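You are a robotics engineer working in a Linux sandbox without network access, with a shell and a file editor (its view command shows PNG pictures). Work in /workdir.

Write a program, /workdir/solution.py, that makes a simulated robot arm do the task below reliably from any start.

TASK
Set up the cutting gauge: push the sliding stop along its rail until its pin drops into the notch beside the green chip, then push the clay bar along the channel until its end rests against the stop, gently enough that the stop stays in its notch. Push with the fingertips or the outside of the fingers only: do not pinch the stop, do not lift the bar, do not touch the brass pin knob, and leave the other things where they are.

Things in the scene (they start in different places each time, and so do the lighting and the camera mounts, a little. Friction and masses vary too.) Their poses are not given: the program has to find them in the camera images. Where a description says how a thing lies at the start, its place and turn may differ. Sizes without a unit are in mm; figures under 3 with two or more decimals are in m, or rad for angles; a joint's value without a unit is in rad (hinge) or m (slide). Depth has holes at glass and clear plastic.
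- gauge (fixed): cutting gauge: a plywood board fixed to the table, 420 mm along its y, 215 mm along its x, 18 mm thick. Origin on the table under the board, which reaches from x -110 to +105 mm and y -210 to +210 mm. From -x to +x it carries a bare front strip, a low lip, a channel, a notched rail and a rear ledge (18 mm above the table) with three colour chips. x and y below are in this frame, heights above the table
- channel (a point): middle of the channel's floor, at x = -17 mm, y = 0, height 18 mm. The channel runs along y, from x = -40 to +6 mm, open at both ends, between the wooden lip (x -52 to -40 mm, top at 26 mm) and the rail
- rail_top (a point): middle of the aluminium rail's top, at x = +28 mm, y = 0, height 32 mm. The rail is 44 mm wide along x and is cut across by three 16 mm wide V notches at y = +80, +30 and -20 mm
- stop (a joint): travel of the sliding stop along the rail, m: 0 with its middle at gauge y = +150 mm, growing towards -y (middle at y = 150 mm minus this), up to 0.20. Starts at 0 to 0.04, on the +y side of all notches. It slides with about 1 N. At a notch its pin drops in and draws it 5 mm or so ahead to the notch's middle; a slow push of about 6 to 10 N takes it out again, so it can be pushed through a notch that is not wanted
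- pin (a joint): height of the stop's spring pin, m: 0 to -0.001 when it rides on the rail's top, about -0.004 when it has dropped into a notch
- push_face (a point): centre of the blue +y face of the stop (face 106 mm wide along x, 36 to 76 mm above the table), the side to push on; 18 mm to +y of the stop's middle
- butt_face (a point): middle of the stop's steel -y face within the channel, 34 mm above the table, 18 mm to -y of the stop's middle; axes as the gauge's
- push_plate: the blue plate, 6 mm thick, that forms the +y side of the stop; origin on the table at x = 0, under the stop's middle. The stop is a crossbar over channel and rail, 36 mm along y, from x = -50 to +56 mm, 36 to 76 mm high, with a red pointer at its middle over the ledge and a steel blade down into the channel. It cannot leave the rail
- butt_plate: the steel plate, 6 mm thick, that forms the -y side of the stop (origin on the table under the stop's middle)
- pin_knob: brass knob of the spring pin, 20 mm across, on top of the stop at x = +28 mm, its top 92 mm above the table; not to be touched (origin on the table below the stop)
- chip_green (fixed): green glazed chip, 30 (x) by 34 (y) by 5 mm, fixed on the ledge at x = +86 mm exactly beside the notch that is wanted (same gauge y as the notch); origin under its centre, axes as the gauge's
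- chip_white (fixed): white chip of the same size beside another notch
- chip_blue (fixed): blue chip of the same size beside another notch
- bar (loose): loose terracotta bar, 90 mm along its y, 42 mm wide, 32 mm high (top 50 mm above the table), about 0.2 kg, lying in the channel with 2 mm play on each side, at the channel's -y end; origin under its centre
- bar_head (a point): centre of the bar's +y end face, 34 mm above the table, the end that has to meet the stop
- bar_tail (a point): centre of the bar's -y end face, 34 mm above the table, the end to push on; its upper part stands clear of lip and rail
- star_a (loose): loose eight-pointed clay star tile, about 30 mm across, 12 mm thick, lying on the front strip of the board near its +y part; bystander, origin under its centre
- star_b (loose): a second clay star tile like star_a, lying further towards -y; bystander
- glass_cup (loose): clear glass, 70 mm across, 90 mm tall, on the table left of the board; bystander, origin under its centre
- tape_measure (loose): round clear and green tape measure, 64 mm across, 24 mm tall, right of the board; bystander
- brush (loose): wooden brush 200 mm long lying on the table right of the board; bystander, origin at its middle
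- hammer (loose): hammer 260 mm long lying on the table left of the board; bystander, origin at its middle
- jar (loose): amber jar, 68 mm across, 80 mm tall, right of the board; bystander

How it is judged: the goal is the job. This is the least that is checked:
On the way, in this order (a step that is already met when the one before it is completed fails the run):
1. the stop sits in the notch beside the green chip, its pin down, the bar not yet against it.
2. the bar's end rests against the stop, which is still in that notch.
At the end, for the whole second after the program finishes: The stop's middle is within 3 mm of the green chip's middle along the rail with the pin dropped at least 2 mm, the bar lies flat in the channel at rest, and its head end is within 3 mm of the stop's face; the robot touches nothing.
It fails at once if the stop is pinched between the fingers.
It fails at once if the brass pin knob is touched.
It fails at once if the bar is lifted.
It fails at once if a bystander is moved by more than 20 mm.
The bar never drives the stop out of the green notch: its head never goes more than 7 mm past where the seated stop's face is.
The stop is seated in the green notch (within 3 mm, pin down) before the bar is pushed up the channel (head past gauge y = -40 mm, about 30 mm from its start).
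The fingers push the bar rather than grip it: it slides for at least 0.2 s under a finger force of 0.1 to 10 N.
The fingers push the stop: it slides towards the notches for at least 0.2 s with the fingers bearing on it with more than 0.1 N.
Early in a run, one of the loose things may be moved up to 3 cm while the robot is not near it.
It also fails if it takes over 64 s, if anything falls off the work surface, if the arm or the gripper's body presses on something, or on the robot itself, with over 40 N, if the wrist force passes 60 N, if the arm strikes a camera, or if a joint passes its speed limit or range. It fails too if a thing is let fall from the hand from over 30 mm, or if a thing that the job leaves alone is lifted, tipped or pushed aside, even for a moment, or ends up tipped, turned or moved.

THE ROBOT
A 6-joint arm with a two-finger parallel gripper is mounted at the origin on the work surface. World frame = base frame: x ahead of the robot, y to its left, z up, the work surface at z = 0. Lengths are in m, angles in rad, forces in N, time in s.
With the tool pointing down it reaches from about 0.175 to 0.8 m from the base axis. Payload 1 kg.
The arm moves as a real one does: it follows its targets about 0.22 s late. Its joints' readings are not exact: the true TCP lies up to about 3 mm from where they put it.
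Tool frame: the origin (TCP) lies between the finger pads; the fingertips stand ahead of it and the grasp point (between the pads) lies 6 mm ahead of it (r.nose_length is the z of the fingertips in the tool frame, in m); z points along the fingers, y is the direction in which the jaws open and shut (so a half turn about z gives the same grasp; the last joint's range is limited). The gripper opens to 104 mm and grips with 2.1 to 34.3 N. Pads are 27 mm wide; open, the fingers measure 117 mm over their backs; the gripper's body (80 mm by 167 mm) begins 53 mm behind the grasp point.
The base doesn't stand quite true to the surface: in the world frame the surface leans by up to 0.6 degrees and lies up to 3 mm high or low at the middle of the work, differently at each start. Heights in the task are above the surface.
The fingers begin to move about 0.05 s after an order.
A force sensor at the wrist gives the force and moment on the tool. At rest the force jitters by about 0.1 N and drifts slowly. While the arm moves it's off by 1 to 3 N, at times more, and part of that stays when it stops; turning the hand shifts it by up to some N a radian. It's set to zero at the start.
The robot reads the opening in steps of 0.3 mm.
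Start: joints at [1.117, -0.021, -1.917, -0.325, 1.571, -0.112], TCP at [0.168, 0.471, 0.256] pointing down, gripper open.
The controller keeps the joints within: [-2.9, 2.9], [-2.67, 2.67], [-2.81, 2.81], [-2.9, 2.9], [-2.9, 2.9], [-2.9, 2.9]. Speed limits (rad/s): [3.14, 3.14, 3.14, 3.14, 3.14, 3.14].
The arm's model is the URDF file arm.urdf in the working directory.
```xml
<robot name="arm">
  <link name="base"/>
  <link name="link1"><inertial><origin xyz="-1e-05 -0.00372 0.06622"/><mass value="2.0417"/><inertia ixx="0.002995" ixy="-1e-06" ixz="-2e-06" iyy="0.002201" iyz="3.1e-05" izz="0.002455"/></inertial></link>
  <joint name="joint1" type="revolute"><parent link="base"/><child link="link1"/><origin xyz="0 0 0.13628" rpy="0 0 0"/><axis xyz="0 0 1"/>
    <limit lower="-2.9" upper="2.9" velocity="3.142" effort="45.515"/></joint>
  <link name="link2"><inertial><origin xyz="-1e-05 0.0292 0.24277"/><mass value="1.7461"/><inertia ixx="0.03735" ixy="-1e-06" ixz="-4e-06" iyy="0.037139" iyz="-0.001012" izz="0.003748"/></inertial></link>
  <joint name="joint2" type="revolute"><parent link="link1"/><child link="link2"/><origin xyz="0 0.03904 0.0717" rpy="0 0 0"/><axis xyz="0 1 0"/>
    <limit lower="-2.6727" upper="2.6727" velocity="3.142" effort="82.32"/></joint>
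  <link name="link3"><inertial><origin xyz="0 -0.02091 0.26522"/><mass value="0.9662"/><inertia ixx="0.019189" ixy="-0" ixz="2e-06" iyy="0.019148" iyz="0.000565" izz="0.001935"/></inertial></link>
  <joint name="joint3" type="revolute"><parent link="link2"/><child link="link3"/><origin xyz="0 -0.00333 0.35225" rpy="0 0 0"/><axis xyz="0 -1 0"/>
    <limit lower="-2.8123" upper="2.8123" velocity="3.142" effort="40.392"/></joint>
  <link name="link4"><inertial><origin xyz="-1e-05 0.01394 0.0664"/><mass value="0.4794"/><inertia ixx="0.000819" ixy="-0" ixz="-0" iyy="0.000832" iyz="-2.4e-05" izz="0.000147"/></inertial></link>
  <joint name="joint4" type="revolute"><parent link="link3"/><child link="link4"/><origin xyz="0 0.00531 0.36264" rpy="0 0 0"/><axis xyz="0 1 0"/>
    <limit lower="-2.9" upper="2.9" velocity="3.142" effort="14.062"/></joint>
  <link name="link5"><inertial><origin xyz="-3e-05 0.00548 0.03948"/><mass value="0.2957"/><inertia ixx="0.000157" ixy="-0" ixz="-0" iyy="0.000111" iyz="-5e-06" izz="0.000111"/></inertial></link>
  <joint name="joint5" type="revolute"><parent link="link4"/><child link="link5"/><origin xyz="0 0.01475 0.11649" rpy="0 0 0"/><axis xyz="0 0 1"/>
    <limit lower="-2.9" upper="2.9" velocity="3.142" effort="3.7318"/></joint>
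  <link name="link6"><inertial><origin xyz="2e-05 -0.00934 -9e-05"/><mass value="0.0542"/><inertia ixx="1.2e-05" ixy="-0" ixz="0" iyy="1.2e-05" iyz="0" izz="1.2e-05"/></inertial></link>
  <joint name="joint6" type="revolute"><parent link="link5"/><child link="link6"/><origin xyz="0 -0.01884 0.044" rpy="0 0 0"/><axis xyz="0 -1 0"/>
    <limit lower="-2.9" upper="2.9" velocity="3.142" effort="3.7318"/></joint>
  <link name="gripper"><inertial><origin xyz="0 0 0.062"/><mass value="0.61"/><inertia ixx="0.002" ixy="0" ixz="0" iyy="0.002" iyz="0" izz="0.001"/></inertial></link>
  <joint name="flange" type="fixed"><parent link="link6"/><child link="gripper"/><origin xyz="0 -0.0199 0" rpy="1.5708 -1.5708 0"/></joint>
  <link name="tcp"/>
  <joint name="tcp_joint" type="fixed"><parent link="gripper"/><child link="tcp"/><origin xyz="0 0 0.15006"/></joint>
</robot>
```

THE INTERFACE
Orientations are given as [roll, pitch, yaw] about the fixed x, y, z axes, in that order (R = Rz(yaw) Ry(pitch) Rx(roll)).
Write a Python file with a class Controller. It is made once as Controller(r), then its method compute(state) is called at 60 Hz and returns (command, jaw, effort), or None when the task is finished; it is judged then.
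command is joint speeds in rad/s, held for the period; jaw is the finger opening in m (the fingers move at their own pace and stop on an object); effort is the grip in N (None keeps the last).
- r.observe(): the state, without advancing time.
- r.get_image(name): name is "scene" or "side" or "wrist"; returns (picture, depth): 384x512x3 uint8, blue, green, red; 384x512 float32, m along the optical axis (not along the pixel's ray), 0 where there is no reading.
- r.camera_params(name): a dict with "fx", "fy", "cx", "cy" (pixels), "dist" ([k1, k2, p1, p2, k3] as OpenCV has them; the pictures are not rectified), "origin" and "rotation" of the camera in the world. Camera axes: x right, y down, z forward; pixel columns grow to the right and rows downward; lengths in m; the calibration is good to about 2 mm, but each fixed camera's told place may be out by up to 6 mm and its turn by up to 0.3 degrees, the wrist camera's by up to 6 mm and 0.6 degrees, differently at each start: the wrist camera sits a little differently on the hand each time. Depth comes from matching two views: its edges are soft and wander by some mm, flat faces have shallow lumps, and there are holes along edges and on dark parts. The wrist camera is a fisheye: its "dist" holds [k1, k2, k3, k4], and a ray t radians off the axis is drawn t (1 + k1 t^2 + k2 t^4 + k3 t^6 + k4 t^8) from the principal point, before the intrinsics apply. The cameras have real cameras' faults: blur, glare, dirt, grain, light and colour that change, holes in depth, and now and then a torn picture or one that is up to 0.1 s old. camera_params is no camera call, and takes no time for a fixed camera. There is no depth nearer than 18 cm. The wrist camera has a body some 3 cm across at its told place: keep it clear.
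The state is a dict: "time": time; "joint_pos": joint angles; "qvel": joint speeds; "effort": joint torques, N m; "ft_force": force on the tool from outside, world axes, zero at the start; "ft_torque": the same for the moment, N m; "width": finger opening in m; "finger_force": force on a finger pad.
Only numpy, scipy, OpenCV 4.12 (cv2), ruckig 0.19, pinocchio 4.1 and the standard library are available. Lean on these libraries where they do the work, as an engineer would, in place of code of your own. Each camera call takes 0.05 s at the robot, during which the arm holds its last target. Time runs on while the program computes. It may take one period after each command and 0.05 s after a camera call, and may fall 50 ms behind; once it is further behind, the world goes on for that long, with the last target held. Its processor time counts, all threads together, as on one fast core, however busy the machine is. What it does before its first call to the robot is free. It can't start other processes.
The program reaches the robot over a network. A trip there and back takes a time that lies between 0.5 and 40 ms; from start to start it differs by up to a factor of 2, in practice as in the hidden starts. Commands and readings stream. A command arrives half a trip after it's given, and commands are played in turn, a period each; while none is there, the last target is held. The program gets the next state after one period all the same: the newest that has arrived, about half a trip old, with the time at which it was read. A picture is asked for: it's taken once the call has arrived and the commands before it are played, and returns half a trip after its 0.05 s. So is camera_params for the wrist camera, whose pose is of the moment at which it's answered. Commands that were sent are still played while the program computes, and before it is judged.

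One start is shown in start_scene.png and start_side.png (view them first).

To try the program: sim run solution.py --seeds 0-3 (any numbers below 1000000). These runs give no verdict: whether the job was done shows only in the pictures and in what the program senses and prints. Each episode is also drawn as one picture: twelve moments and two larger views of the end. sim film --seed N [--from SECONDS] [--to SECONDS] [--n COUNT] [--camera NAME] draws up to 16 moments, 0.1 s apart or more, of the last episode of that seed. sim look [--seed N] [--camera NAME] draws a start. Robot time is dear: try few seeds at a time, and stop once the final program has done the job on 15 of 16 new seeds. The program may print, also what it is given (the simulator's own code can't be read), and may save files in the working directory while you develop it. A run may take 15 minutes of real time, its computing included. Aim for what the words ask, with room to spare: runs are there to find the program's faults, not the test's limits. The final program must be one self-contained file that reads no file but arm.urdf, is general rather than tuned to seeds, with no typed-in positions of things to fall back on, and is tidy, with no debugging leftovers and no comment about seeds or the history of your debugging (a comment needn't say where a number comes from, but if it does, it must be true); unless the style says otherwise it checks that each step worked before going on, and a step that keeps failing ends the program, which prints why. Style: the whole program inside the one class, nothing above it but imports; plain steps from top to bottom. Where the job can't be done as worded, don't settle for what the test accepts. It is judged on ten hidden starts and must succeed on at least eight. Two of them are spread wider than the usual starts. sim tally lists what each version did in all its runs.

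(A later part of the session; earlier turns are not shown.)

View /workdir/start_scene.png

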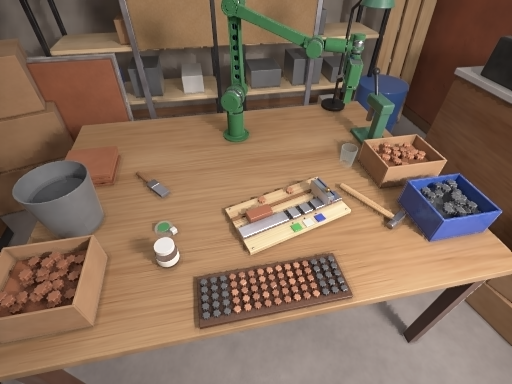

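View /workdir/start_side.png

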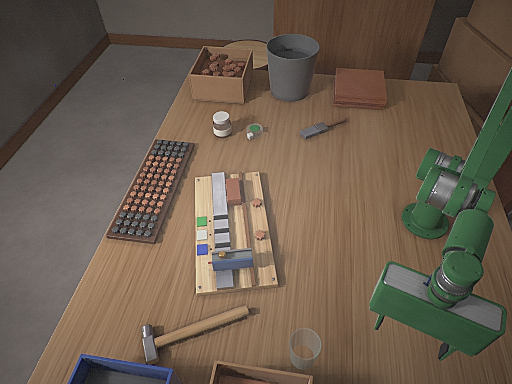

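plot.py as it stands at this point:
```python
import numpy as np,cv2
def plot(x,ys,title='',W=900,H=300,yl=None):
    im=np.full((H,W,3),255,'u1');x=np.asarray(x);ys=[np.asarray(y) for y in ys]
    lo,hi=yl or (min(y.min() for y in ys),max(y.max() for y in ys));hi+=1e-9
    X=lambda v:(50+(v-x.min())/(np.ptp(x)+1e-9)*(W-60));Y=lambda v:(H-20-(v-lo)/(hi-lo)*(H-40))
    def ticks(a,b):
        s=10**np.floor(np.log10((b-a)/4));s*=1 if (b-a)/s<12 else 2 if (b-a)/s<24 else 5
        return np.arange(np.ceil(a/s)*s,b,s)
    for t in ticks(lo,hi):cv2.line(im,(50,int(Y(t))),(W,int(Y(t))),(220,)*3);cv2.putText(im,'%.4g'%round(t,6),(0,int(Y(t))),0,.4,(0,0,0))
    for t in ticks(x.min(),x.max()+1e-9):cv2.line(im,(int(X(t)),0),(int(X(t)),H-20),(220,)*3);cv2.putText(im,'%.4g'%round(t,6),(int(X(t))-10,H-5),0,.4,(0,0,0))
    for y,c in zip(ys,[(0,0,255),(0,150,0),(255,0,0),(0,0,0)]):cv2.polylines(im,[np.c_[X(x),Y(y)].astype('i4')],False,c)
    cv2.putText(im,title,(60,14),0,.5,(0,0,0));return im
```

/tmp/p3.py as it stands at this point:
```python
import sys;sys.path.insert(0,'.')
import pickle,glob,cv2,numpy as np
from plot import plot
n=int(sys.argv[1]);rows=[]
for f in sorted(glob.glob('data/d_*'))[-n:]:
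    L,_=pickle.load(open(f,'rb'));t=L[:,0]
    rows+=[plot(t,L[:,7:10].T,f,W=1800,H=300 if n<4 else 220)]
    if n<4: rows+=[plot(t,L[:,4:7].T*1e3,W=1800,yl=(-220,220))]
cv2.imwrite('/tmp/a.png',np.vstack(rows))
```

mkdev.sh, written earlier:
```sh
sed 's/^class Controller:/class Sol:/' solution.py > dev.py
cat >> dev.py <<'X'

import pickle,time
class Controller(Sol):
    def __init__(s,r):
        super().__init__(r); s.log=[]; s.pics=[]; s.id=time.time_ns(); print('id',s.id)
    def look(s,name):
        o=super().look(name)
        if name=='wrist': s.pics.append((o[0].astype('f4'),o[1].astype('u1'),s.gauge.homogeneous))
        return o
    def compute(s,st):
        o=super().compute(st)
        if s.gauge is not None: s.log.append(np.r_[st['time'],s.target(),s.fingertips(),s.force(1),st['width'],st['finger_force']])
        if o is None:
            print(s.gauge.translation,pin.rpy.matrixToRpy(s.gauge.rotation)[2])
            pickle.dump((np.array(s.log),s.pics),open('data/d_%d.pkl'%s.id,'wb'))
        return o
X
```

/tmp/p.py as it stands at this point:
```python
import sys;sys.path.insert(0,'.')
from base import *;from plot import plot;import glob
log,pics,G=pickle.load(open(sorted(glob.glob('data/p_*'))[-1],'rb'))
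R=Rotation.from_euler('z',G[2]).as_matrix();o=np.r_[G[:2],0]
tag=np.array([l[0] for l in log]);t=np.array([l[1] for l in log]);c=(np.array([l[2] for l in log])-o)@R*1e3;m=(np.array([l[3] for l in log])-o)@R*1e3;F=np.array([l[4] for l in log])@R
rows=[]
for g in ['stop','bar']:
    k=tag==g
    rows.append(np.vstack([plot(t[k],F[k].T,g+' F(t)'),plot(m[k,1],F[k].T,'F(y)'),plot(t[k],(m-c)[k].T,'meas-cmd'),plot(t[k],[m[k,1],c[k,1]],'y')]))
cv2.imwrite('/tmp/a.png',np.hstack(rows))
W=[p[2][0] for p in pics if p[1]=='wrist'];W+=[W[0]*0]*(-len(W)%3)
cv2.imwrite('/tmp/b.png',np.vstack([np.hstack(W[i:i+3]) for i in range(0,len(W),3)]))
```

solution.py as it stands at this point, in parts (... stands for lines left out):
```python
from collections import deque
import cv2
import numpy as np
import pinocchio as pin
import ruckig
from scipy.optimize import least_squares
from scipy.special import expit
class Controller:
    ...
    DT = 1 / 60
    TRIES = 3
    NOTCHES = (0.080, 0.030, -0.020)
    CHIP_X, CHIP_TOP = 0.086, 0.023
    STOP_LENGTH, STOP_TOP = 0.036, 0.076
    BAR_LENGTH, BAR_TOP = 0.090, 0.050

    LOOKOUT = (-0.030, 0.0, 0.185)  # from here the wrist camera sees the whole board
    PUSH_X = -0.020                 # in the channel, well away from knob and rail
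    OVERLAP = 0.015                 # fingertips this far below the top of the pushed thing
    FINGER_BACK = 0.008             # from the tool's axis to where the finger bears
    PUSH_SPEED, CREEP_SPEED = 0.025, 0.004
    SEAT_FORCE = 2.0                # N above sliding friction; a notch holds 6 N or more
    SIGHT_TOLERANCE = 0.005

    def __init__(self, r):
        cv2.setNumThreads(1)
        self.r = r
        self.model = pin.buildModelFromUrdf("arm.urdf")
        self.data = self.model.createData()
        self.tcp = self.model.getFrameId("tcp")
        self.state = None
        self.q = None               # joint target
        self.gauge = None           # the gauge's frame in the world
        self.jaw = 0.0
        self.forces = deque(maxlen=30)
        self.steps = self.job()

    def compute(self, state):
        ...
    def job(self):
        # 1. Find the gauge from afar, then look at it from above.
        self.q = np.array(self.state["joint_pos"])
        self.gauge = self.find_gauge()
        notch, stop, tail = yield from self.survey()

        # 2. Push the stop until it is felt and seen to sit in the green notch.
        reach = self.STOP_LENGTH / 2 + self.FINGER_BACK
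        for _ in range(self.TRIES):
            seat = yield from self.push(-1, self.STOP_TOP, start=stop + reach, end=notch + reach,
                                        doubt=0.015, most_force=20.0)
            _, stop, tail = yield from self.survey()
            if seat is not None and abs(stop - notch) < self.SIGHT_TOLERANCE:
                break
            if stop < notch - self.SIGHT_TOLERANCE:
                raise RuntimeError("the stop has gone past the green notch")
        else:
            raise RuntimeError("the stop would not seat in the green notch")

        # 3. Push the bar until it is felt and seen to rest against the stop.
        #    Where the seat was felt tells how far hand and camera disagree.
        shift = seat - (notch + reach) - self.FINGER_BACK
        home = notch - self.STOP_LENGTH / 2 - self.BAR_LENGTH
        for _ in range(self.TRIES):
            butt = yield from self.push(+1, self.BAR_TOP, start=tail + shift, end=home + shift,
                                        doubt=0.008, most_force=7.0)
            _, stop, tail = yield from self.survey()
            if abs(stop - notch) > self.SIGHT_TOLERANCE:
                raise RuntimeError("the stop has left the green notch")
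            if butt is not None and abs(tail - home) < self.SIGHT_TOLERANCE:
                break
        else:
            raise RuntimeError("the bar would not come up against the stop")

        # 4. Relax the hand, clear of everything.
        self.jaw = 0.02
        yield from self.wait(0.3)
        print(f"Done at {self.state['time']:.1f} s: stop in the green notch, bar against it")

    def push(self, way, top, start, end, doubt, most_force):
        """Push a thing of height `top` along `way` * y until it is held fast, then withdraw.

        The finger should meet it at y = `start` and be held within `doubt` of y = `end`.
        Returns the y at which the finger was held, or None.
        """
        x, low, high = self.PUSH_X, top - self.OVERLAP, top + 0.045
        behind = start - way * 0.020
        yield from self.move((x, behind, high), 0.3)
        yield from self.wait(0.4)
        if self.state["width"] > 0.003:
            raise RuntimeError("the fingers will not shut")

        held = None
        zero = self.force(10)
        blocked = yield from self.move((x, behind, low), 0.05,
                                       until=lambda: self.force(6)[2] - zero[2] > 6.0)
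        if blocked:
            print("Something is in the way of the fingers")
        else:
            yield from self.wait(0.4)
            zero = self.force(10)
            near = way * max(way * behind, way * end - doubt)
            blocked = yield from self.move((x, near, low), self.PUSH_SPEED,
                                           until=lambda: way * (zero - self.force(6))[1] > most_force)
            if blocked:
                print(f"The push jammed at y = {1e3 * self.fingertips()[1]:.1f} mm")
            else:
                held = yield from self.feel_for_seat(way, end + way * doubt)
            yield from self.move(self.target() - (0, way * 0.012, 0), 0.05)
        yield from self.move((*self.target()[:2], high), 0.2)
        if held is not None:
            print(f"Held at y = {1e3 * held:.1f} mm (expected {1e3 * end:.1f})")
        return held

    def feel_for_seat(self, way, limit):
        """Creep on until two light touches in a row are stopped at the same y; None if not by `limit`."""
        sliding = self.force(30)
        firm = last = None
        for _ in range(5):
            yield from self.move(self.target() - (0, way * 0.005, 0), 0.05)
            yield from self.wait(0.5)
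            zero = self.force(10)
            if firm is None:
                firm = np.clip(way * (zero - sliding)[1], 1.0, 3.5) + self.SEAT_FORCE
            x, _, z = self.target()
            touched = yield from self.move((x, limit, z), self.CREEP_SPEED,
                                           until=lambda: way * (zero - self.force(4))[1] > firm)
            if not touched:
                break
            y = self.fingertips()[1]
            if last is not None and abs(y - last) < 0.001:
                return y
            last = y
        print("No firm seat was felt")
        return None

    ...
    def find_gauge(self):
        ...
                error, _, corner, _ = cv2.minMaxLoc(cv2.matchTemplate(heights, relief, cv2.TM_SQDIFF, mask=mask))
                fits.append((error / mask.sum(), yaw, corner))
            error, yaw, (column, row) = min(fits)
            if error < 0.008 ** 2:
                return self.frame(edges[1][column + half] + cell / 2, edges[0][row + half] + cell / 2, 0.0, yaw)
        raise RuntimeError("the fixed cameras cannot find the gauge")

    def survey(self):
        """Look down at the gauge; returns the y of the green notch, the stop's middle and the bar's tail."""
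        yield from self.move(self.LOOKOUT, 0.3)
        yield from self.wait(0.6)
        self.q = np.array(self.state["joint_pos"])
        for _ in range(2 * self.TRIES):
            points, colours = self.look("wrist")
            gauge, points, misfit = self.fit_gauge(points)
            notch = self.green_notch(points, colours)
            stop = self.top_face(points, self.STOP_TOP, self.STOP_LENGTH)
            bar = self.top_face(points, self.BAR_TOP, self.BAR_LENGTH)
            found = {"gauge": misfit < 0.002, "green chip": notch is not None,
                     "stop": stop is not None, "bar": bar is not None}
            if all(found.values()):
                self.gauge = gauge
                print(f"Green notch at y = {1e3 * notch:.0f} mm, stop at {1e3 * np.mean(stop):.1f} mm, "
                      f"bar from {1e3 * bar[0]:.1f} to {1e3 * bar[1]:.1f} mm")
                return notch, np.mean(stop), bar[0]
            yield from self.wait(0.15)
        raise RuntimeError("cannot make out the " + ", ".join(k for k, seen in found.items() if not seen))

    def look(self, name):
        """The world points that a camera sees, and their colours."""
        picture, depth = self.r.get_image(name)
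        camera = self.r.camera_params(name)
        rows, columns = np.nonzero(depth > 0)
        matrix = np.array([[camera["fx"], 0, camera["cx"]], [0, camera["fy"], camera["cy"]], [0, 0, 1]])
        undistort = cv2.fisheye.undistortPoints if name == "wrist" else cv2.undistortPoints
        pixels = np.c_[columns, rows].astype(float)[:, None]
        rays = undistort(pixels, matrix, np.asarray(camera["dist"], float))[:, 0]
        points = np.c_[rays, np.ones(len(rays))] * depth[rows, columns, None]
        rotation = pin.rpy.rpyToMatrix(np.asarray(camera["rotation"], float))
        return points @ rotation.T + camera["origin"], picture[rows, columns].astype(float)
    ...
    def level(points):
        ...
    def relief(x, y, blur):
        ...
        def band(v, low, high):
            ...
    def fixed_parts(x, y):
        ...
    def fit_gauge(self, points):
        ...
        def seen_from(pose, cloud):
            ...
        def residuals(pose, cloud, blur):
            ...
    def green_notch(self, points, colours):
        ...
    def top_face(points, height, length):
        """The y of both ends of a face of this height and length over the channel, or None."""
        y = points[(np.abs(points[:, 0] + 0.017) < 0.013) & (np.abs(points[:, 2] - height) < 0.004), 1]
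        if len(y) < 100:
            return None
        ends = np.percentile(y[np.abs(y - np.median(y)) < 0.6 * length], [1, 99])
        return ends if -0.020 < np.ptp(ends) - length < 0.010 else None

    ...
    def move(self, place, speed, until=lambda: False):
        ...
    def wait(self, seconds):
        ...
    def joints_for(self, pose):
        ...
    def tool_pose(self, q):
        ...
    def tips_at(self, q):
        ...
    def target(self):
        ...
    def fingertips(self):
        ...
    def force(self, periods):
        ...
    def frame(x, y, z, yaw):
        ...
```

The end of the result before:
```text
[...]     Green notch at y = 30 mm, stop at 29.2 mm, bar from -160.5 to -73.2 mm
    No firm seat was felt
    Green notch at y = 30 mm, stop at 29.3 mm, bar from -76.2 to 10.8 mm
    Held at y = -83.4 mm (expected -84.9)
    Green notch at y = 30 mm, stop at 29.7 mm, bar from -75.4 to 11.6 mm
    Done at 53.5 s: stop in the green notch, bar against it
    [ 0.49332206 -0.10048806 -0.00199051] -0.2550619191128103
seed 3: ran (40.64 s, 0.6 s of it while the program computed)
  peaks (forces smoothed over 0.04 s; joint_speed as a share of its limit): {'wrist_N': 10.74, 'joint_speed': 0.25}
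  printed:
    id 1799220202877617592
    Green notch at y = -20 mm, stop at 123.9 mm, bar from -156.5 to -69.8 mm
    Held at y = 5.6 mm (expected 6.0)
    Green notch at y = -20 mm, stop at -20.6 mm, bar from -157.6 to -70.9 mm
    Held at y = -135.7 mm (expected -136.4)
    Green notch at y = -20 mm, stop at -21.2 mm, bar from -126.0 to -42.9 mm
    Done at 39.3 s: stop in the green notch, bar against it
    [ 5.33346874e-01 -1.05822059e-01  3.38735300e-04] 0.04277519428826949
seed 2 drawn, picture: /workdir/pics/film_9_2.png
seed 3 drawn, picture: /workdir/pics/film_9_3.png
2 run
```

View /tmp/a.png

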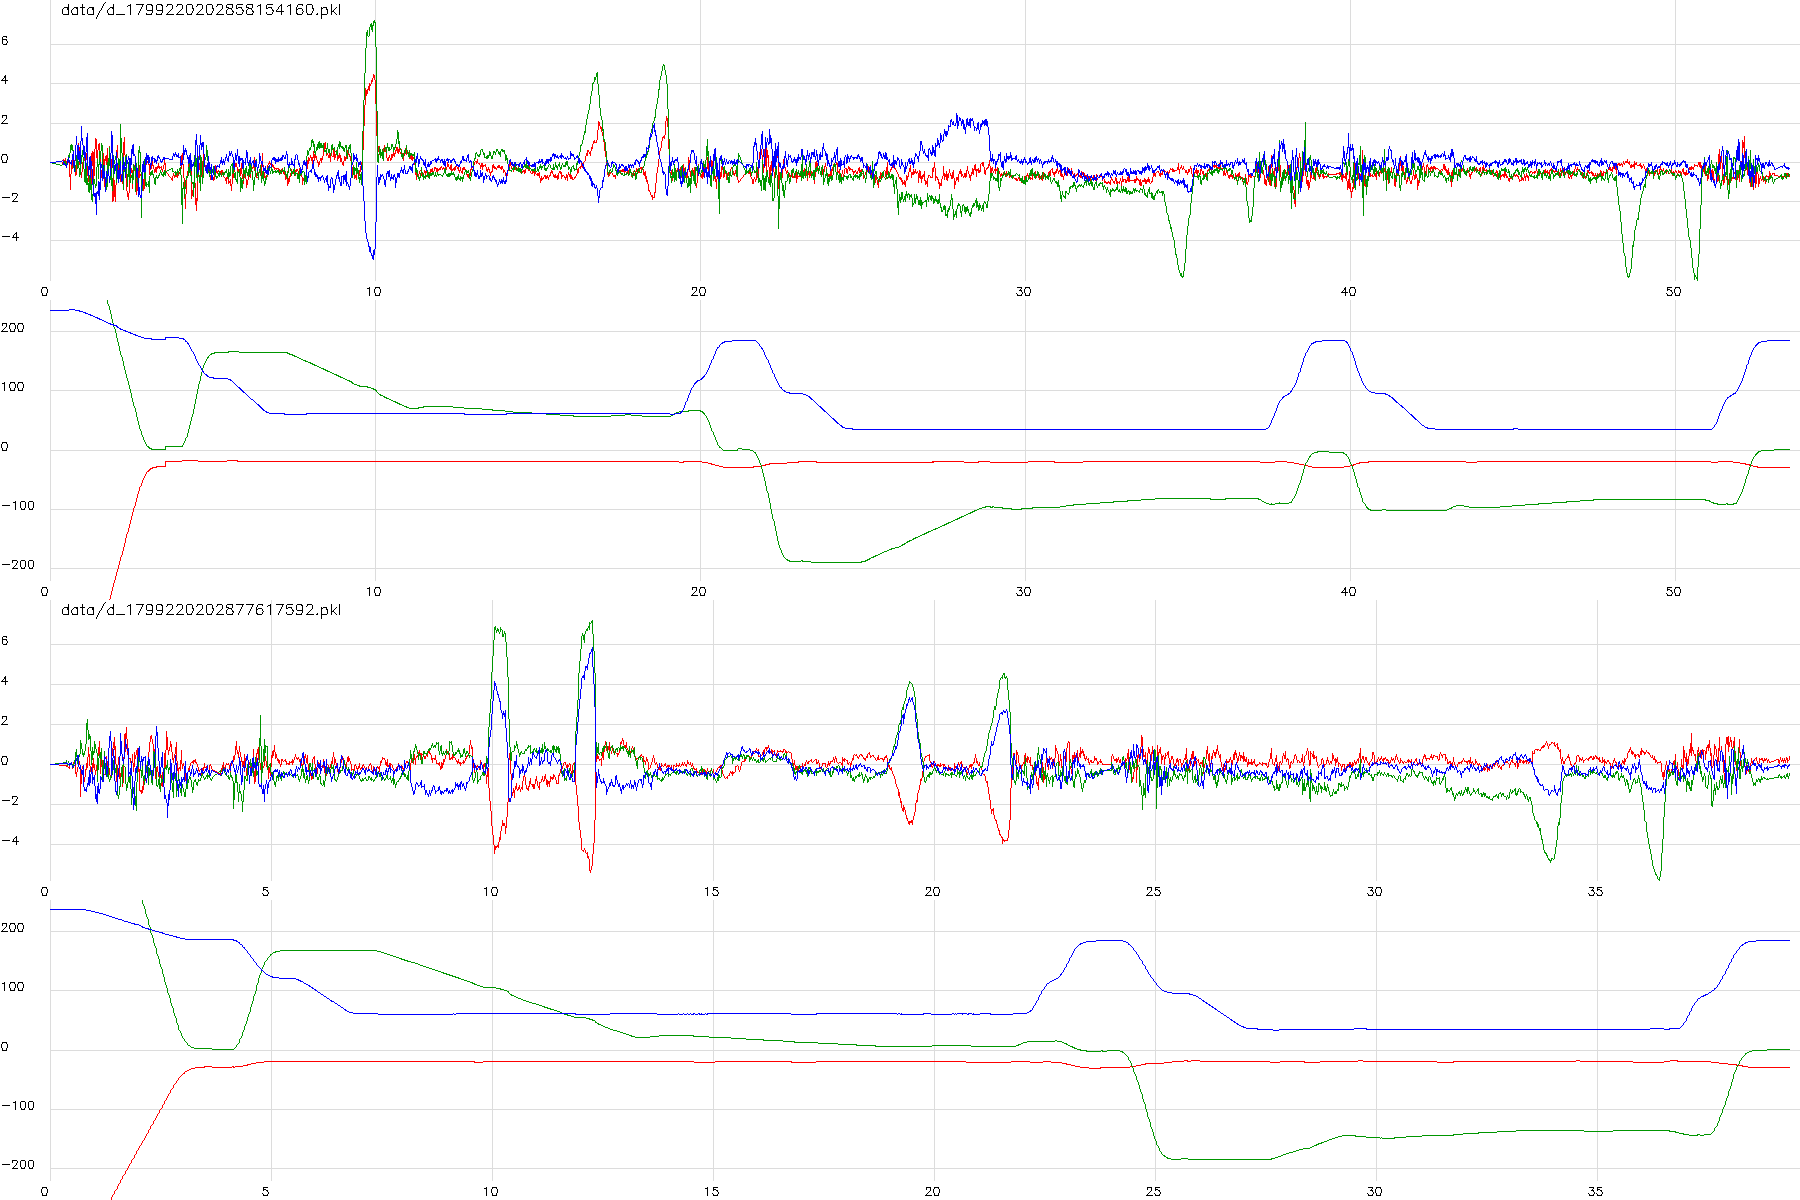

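```bash
cd /workdir; cat > /tmp/p4.py <<'E'
import sys;sys.path.insert(0,'.')
import pickle,glob,cv2,numpy as np
from plot import plot
fs=sorted(glob.glob('data/d_*'));cols=[]
for f,a,b in [(fs[0],29,37.6),(fs[1],17.5,22.1)]:
    L,_=pickle.load(open(f,'rb'));L=L[(L[:,0]>a)&(L[:,0]<b)];t=L[:,0]
    cols.append(np.vstack([plot(t,L[:,7:10].T),plot(t,L[:,[2,5]].T*1e3),plot(t,(L[:,4:7]-L[:,1:4]).T*1e3),plot(t,L[:,10:11].T*1e3,H=150)]))
cv2.imwrite('/tmp/a.png',np.hstack(cols))
E
python3 /tmp/p4.py
```

View /tmp/a.png

View /workdir/pics/film_9_3.png

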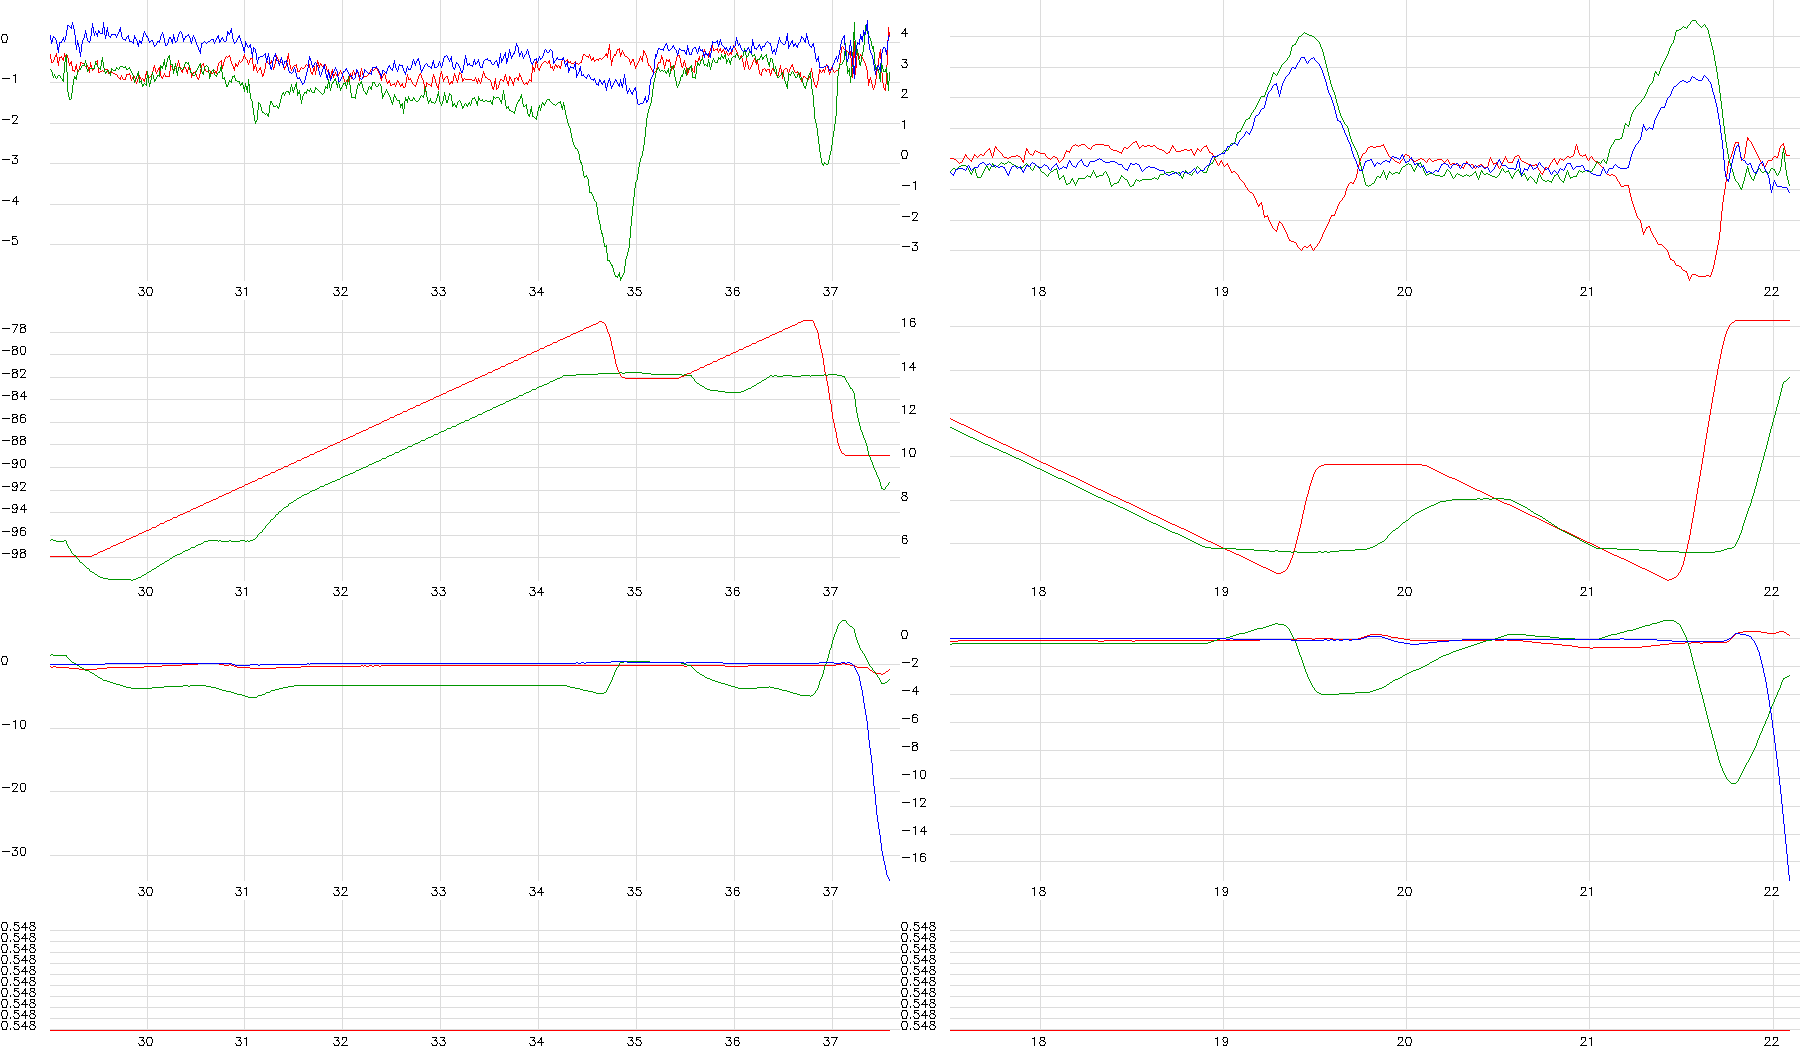

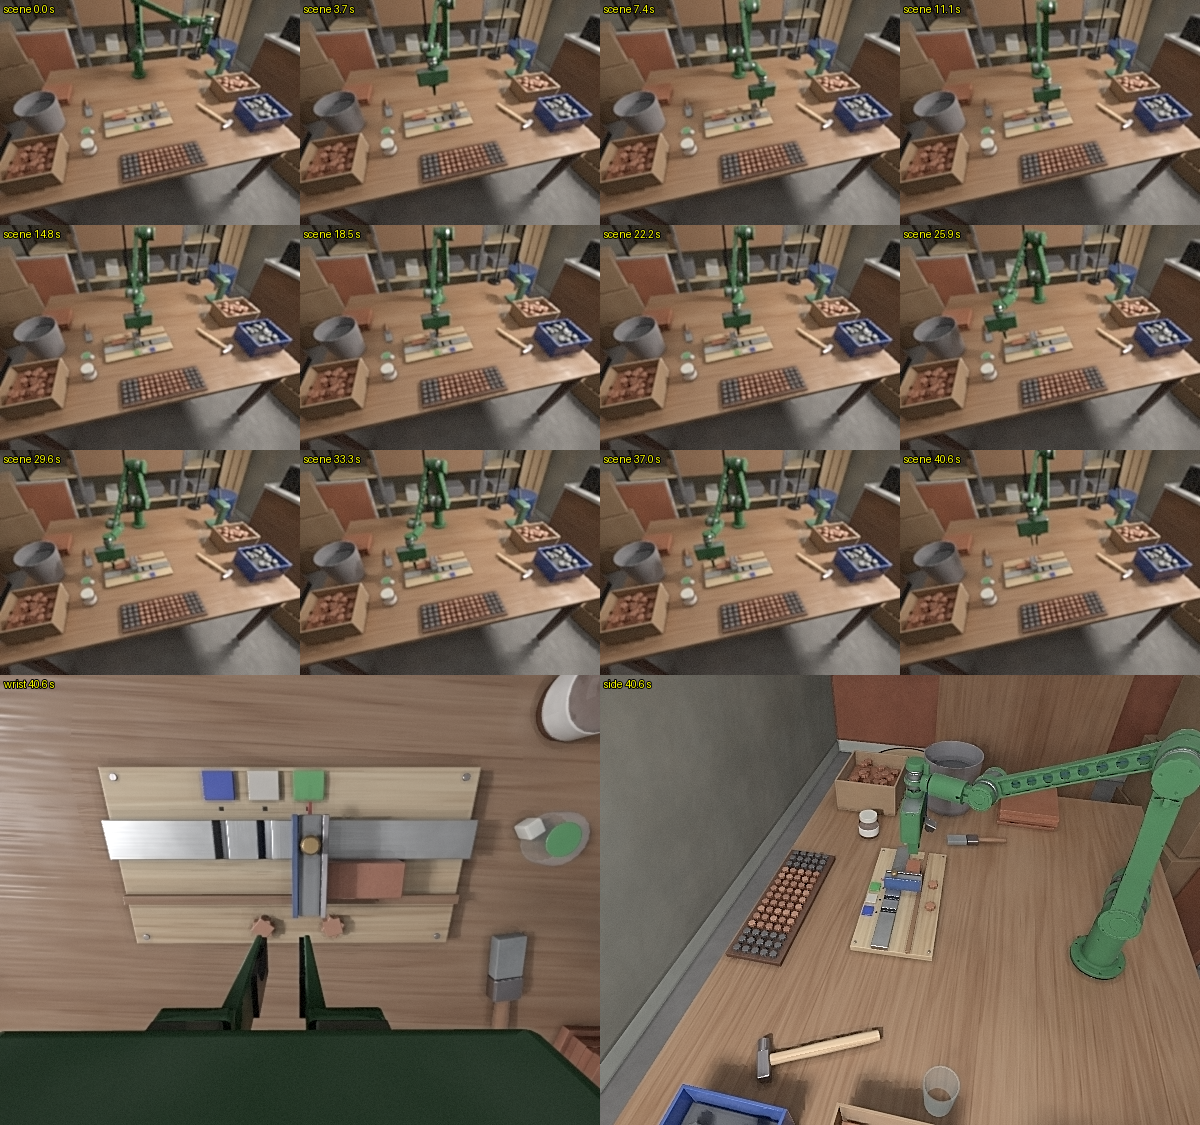

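```bash
cd /workdir; python3 - <<'E'
s=open('solution.py').read()
def rep(a,b):
    global s
    assert s.count(a)==1,a
    s=s.replace(a,b)
rep("FINGER_BACK = 0.008 ","FINGER_BACK = 0.007 ")
rep("0.025, 0.004\n","0.025, 0.003\n")
rep("SEAT_FORCE = 2.0","SEAT_FORCE = 1.6")
rep("    SIGHT_TOLERANCE = 0.005\n","    SOFT_EDGE = 0.002               # depth shows a face about this much short at each end\n    SIGHT_TOLERANCE = 0.005\n")
rep("        self.jaw = 0.0\n","        self.notch = None           # y of the notch beside the green chip\n        self.jaw = 0.0\n")
rep("        notch, stop, tail = yield from self.survey()\n","        stop, tail = yield from self.survey()\n        notch = self.notch\n        print(f\"The green chip is beside the notch at y = {1e3 * notch:.0f} mm\")\n")
s=s.replace("_, stop, tail = yield","stop, tail = yield")
rep("doubt=0.015","doubt=0.012")
rep("doubt=0.008","doubt=0.009")
rep("""(0, way * 0.012, 0), 0.05)
""","""(0, way * 0.012, 0), 0.08)
            yield from self.wait(0.4)
""")
rep("""        for _ in range(5):
            yield from self.move(self.target() - (0, way * 0.005, 0), 0.05)
""","""
        def resisted():
            return way * (zero - self.force(4))[1] > firm

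        for _ in range(6):
            yield from self.move(self.target() - (0, way * 0.004, 0), 0.05)
""")
rep("1.0, 3.5)","1.0, 2.5)")
rep("""            x, _, z = self.target()
            touched = yield from self.move((x, limit, z), self.CREEP_SPEED,
                                           until=lambda: way * (zero - self.force(4))[1] > firm)
            if not touched:
                break
""","""            yield from self.move(self.target() + (0, way * 0.040, 0), self.CREEP_SPEED,
                                 until=lambda: resisted() or way * (self.fingertips()[1] - limit) > 0)
            if not resisted():
                break
""")
a=s.index("    def survey(");b=s.index("    def look(")
s=s[:a]+'''    def survey(self):
        """Look down until two pictures agree; returns the y of the stop's middle and of the bar's tail."""
        yield from self.move(self.LOOKOUT, 0.3)
        yield from self.wait(0.6)
        self.q = np.array(self.state["joint_pos"])
        last = None
        for _ in range(8):
            points, colours = self.look("wrist")
            gauge, points, misfit = self.fit_gauge(points)
            notch = self.green_notch(points, colours) if self.notch is None else self.notch
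            stop = self.top_face(points, self.STOP_TOP, self.STOP_LENGTH)
            bar = self.top_face(points, self.BAR_TOP, self.BAR_LENGTH)
            found = {"gauge": misfit < 0.002, "green chip": notch is not None,
                     "stop": stop is not None, "bar": bar is not None}
            trouble = "cannot make out the " + ", ".join(name for name, seen in found.items() if not seen)
            if all(found.values()):
                self.gauge = gauge
                places = np.array([notch, np.mean(stop), bar[0] - self.SOFT_EDGE])
                if last is not None and np.abs(places - last).max() < 0.003:
                    self.notch = notch
                    _, middle, tail = (places + last) / 2
                    print(f"Seen: the stop's middle at y = {1e3 * middle:.1f} mm, the bar's tail at {1e3 * tail:.1f} mm")
                    return middle, tail
                last, trouble = places, "the wrist camera's pictures disagree"
            yield from self.wait(0.1)
        raise RuntimeError(trouble)

'''+s[b:]
rep("-0.020 < np.ptp(ends) - length < 0.010","0.8 < np.ptp(ends) / length < 1.15")
open('solution.py','w').write(s)
E
sh mkdev.sh; sim run dev.py --seeds 10-15; python3 /tmp/p3.py 6
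```

View /tmp/a.png

```text
seed 10: ran (45.4 s, 0.82 s of it while the program computed)
  peaks (forces smoothed over 0.04 s; joint_speed as a share of its limit): {'wrist_N': 11.02, 'joint_speed': 0.22}
  printed:
    id 1799220347081066220
    Seen: the stop's middle at y = 142.4 mm, the bar's tail at -161.2 mm
    The green chip is beside the notch at y = 30 mm
    Held at y = 51.6 mm (expected 55.0)
    Seen: the stop's middle at y = 29.1 mm, the bar's tail at -161.4 mm
    Held at y = -89.6 mm (expected -88.4)
    Seen: the stop's middle at y = 29.7 mm, the bar's tail at -77.9 mm
    Done at 44.1 s: stop in the green notch, bar against it
    [ 0.56359981  0.0245081  -0.00089323] -0.2149948124203842
seed 11: ran (41.09 s, 0.97 s of it while the program computed)
  peaks (forces smoothed over 0.04 s; joint_speed as a share of its limit): {'wrist_N': 10.02, 'joint_speed': 0.26}
  printed:
    id 1799220347123801403
    Seen: the stop's middle at y = 117.5 mm, the bar's tail at -142.2 mm
    The green chip is beside the notch at y = -20 mm
    Held at y = 9.4 mm (expected 5.0)
    Seen: the stop's middle at y = -19.0 mm, the bar's tail at -142.2 mm
    Held at y = -130.9 mm (expected -130.6)
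    Seen: the stop's middle at y = -19.7 mm, the bar's tail at -127.3 mm
    Done at 39.8 s: stop in the green notch, bar against it
    [ 0.45796133 -0.04836347 -0.00473526] -0.2897166410973604
seed 12: ran (43.26 s, 0.82 s of it while the program computed)
  peaks (forces smoothed over 0.04 s; joint_speed as a share of its limit): {'wrist_N': 7.04, 'joint_speed': 0.23}
  printed:
    id 1799220346978520176
    Seen: the stop's middle at y = 112.0 mm, the bar's tail at -161.3 mm
    The green chip is beside the notch at y = 80 mm
    Held at y = 104.3 mm (expected 105.0)
    Seen: the stop's middle at y = 79.6 mm, the bar's tail at -161.1 mm
    Held at y = -35.2 mm (expected -35.7)
    Seen: the stop's middle at y = 79.4 mm, the bar's tail at -27.6 mm
    Done at 42.0 s: stop in the green notch, bar against it
    [0.51091647 0.05028316 0.00545691] -0.2013948071881737
seed 13: ran (41.68 s, 0.88 s of it while the program computed)
  peaks (forces smoothed over 0.04 s; joint_speed as a share of its limit): {'wrist_N': 6.07, 'joint_speed': 0.22}
  printed:
    id 1799220347009234633
    Seen: the stop's middle at y = 117.0 mm, the bar's tail at -160.0 mm
    The green chip is beside the notch at y = 80 mm
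    Held at y = 110.3 mm (expected 105.0)
    Seen: the stop's middle at y = 79.5 mm, the bar's tail at -160.3 mm
    Held at y = -30.2 mm (expected -29.7)
    Seen: the stop's middle at y = 79.9 mm, the bar's tail at -27.5 mm
    Done at 40.4 s: stop in the green notch, bar against it
    [0.58385744 0.02105447 0.00296943] -0.14956933787525672
seed 14: ran (42.16 s, 0.75 s of it while the program computed)
  peaks (forces smoothed over 0.04 s; joint_speed as a share of its limit): {'wrist_N': 10.83, 'joint_speed': 0.24}
  printed:
    id 1799220406371034402
    Seen: the stop's middle at y = 110.9 mm, the bar's tail at -154.2 mm
    The green chip is beside the notch at y = 30 mm
    Held at y = 57.4 mm (expected 55.0)
    Seen: the stop's middle at y = 30.5 mm, the bar's tail at -154.0 mm
    Held at y = -82.3 mm (expected -82.6)
    Seen: the stop's middle at y = 29.9 mm, the bar's tail at -77.7 mm
    Done at 40.9 s: stop in the green notch, bar against it
    [ 0.52212406 -0.02697522  0.0018194 ] 0.2102786395713153
seed 15: ran (46.13 s, 0.97 s of it while the program computed)
  peaks (forces smoothed over 0.04 s; joint_speed as a share of its limit): {'wrist_N': 10.4, 'joint_speed': 0.23}
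  printed:
    id 1799220408572699155
    Seen: the stop's middle at y = 126.1 mm, the bar's tail at -157.9 mm
    The green chip is beside the notch at y = 30 mm
    Held at y = 48.9 mm (expected 55.0)
    Seen: the stop's middle at y = 29.2 mm, the bar's tail at -157.6 mm
    Held at y = -90.7 mm (expected -91.1)
    Seen: the stop's middle at y = 29.2 mm, the bar's tail at -77.5 mm
    Done at 44.8 s: stop in the green notch, bar against it
    [ 0.54595428 -0.03063224  0.00210355] -0.2802726469513033
seed 10 drawn, picture: /workdir/pics/film_15_10.png
seed 11 drawn, picture: /workdir/pics/film_15_11.png
seed 12 drawn, picture: /workdir/pics/film_15_12.png
seed 13 drawn, picture: /workdir/pics/film_15_13.png
seed 14 drawn, picture: /workdir/pics/film_15_14.png
seed 15 drawn, picture: /workdir/pics/film_15_15.png
6 run
```

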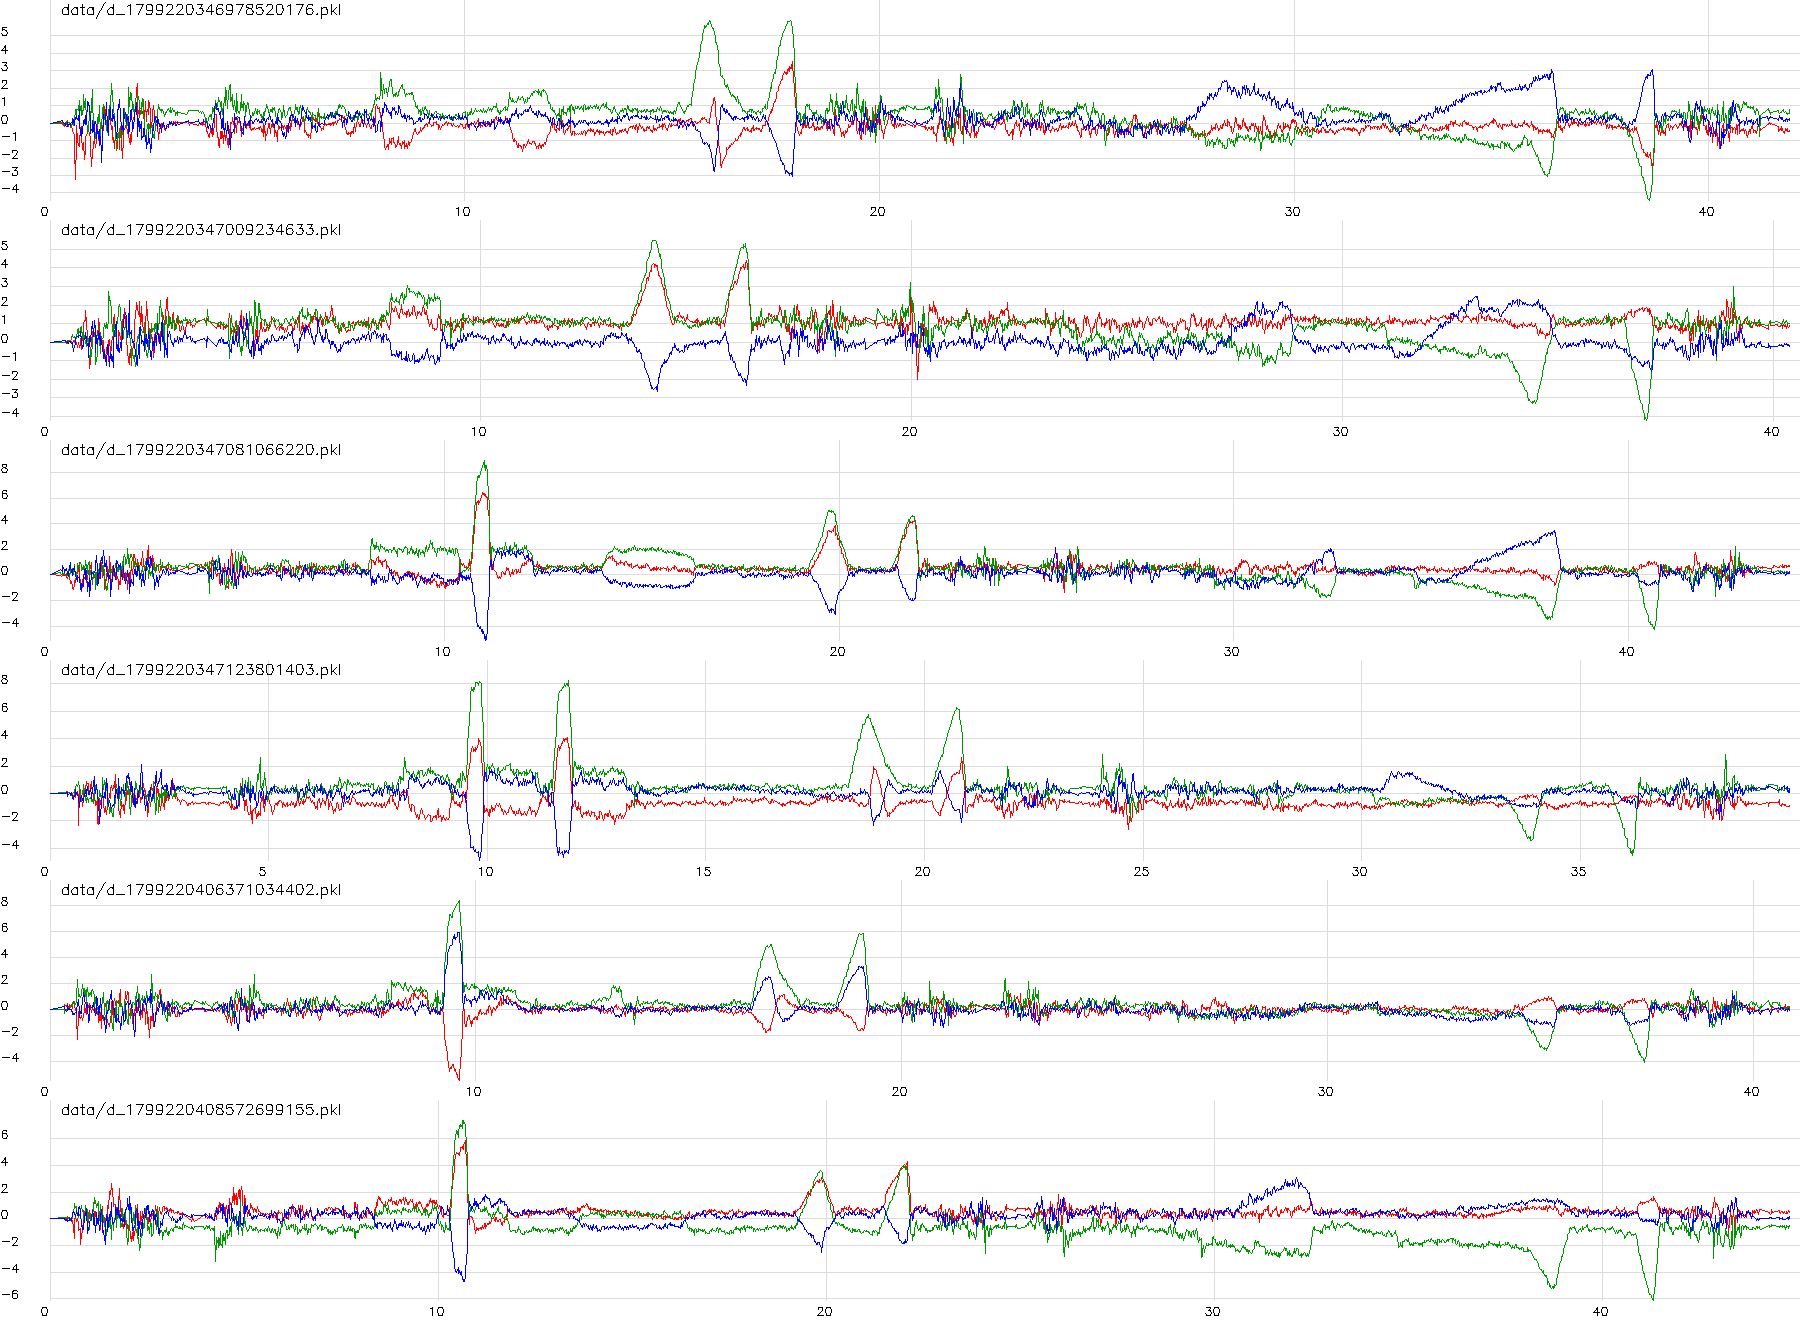

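```bash
cd /workdir; cat > /tmp/m.py <<'E'
import sys;sys.path.insert(0,'.')
from solution import *
import pickle,glob
c=Controller(None)
for f in sorted(glob.glob('data/d_*')):
    L,pics=pickle.load(open(f,'rb'));print(f,len(pics))
    for P,C,G in pics[::2]:
        c.gauge=pin.SE3(G);g,Q,m=c.fit_gauge(P.astype(float));gr=[]
        for y in c.NOTCHES:
            k=np.abs(Q-(.086,y,.023)).max(1)<.011;b,gg,r=np.median(C[k].astype(float),0);gr.append((int(k.sum()),round(float((gg-max(b,r))/(gg+10)),2)))
        print('  misfit %.2f'%(m*1e3),gr,'len %.2f %.2f'%(np.ptp(c.top_face(Q,.076,.036))/.036,np.ptp(c.top_face(Q,.05,.09))/.09),'shift',(1e3*(g.translation-G[:3,3])).round(1), 'top %.1f'%(1e3*np.median(Q[(abs(Q[:,0]+.017)<.013)&(abs(Q[:,2]-.076)<.01),2])))
E
python3 /tmp/m.py
cat > /tmp/ends.py <<'E'
import cv2,sys,numpy as np
ims=[]
for f in sys.argv[1:]:
    a=cv2.imread(f)[675:1000,40:560].copy();cv2.putText(a,f.split('/')[-1],(5,315),0,.6,(0,255,255),2);ims.append(a)
n=3 if len(ims)<=9 else 4
ims+=[ims[0]*0]*(-len(ims)%n)
cv2.imwrite('/tmp/b.png',np.vstack([np.hstack(ims[i:i+n]) for i in range(0,len(ims),n)]))
E
python3 /tmp/ends.py pics/film_15_1?.png; sim film --seed 12 --from 6.5 --to 39 --n 12 --camera wrist
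```

View /tmp/b.png

```text
data/d_1799220202858154160.pkl 4
  misfit 0.70 [(502, -0.64), (530, 0.41), (553, 0.0)] len 0.97 0.97 shift [-9.  -2.5 -2.1] top 72.1
  misfit 0.72 [(506, -0.62), (549, 0.41), (578, 0.0)] len 0.97 0.97 shift [0.6 1.6 0. ] top 72.1
data/d_1799220202877617592.pkl 3
  misfit 0.68 [(514, -0.97), (549, -0.01), (551, 0.39)] len 0.99 0.96 shift [0.9 0.9 0.2] top 72.3
  misfit 0.71 [(511, -0.99), (558, -0.01), (583, 0.39)] len 0.96 0.92 shift [-0.1 -0.3 -0. ] top 72.1
data/d_1799220346978520176.pkl 6
  misfit 0.68 [(513, 0.4), (570, -1.02), (573, -0.03)] len 0.96 0.96 shift [-1.4 -2.2  5.4] top 72.1
  misfit 0.69 [(511, 0.4), (551, -1.03), (585, -0.03)] len 0.96 0.96 shift [-0.2 -0.6  0.1] top 71.9
  misfit 0.72 [(505, 0.4), (561, -1.04), (552, -0.03)] len 0.96 0.98 shift [-0.1  1.3  0.1] top 71.8
data/d_1799220347009234633.pkl 6
  misfit 0.69 [(520, 0.33), (564, -0.01), (557, -0.89)] len 0.97 0.97 shift [ 1.4 -6.4  2.9] top 72.1
  misfit 0.68 [(511, 0.27), (551, -0.01), (595, -0.71)] len 0.96 0.97 shift [0.1 0.6 0. ] top 72.2
  misfit 0.72 [(504, 0.33), (559, -0.01), (592, -0.9)] len 0.97 0.98 shift [-0.1  0.3  0.1] top 72.2
data/d_1799220347081066220.pkl 6
  misfit 0.70 [(495, -0.84), (547, 0.4), (551, -0.01)] len 0.95 0.96 shift [-3.5 -1.6 -1. ] top 72.2
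  misfit 0.69 [(508, -0.88), (558, 0.4), (558, -0.01)] len 0.98 0.96 shift [-0.   1.2  0.1] top 72.2
  misfit 0.72 [(503, -0.88), (556, 0.4), (550, -0.01)] len 0.97 0.97 shift [-0.2 -0.   0.1] top 72.1
data/d_1799220347123801403.pkl 6
  misfit 0.70 [(492, 0.0), (532, -0.77), (545, 0.38)] len 0.99 0.96 shift [-9.5 -1.  -4.8] top 72.2
  misfit 0.70 [(508, 0.0), (557, -0.78), (562, 0.39)] len 0.95 0.97 shift [-0.2 -0.2  0.1] top 72.0
  misfit 0.70 [(505, 0.0), (560, -0.87), (572, 0.41)] len 0.97 0.93 shift [0.2 0.7 0. ] top 72.1
data/d_1799220406371034402.pkl 6
  misfit 0.69 [(515, -0.4), (554, 0.31), (562, -0.01)] len 0.97 0.96 shift [-0.3 -5.8  1.6] top 72.1
  misfit 0.72 [(502, -0.57), (558, 0.36), (573, -0.01)] len 0.96 0.96 shift [0.1 0.1 0.2] top 72.1
  misfit 0.71 [(512, -0.48), (559, 0.34), (571, 0.0)] len 0.97 0.97 shift [-0.2  0.2  0.1] top 72.1
data/d_1799220408572699155.pkl 6
  misfit 0.68 [(500, -0.01), (552, 0.29), (552, -0.89)] len 0.97 0.96 shift [3.4 7.1 2. ] top 72.1
  misfit 0.68 [(510, -0.02), (557, 0.31), (560, -1.04)] len 0.96 0.96 shift [-0.1 -1.1  0. ] top 72.0
  misfit 0.71 [(503, -0.02), (554, 0.32), (573, -1.04)] len 0.97 0.96 shift [-0.2  0.   0. ] top 72.0
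picture: /workdir/pics/part_0_12.png
```

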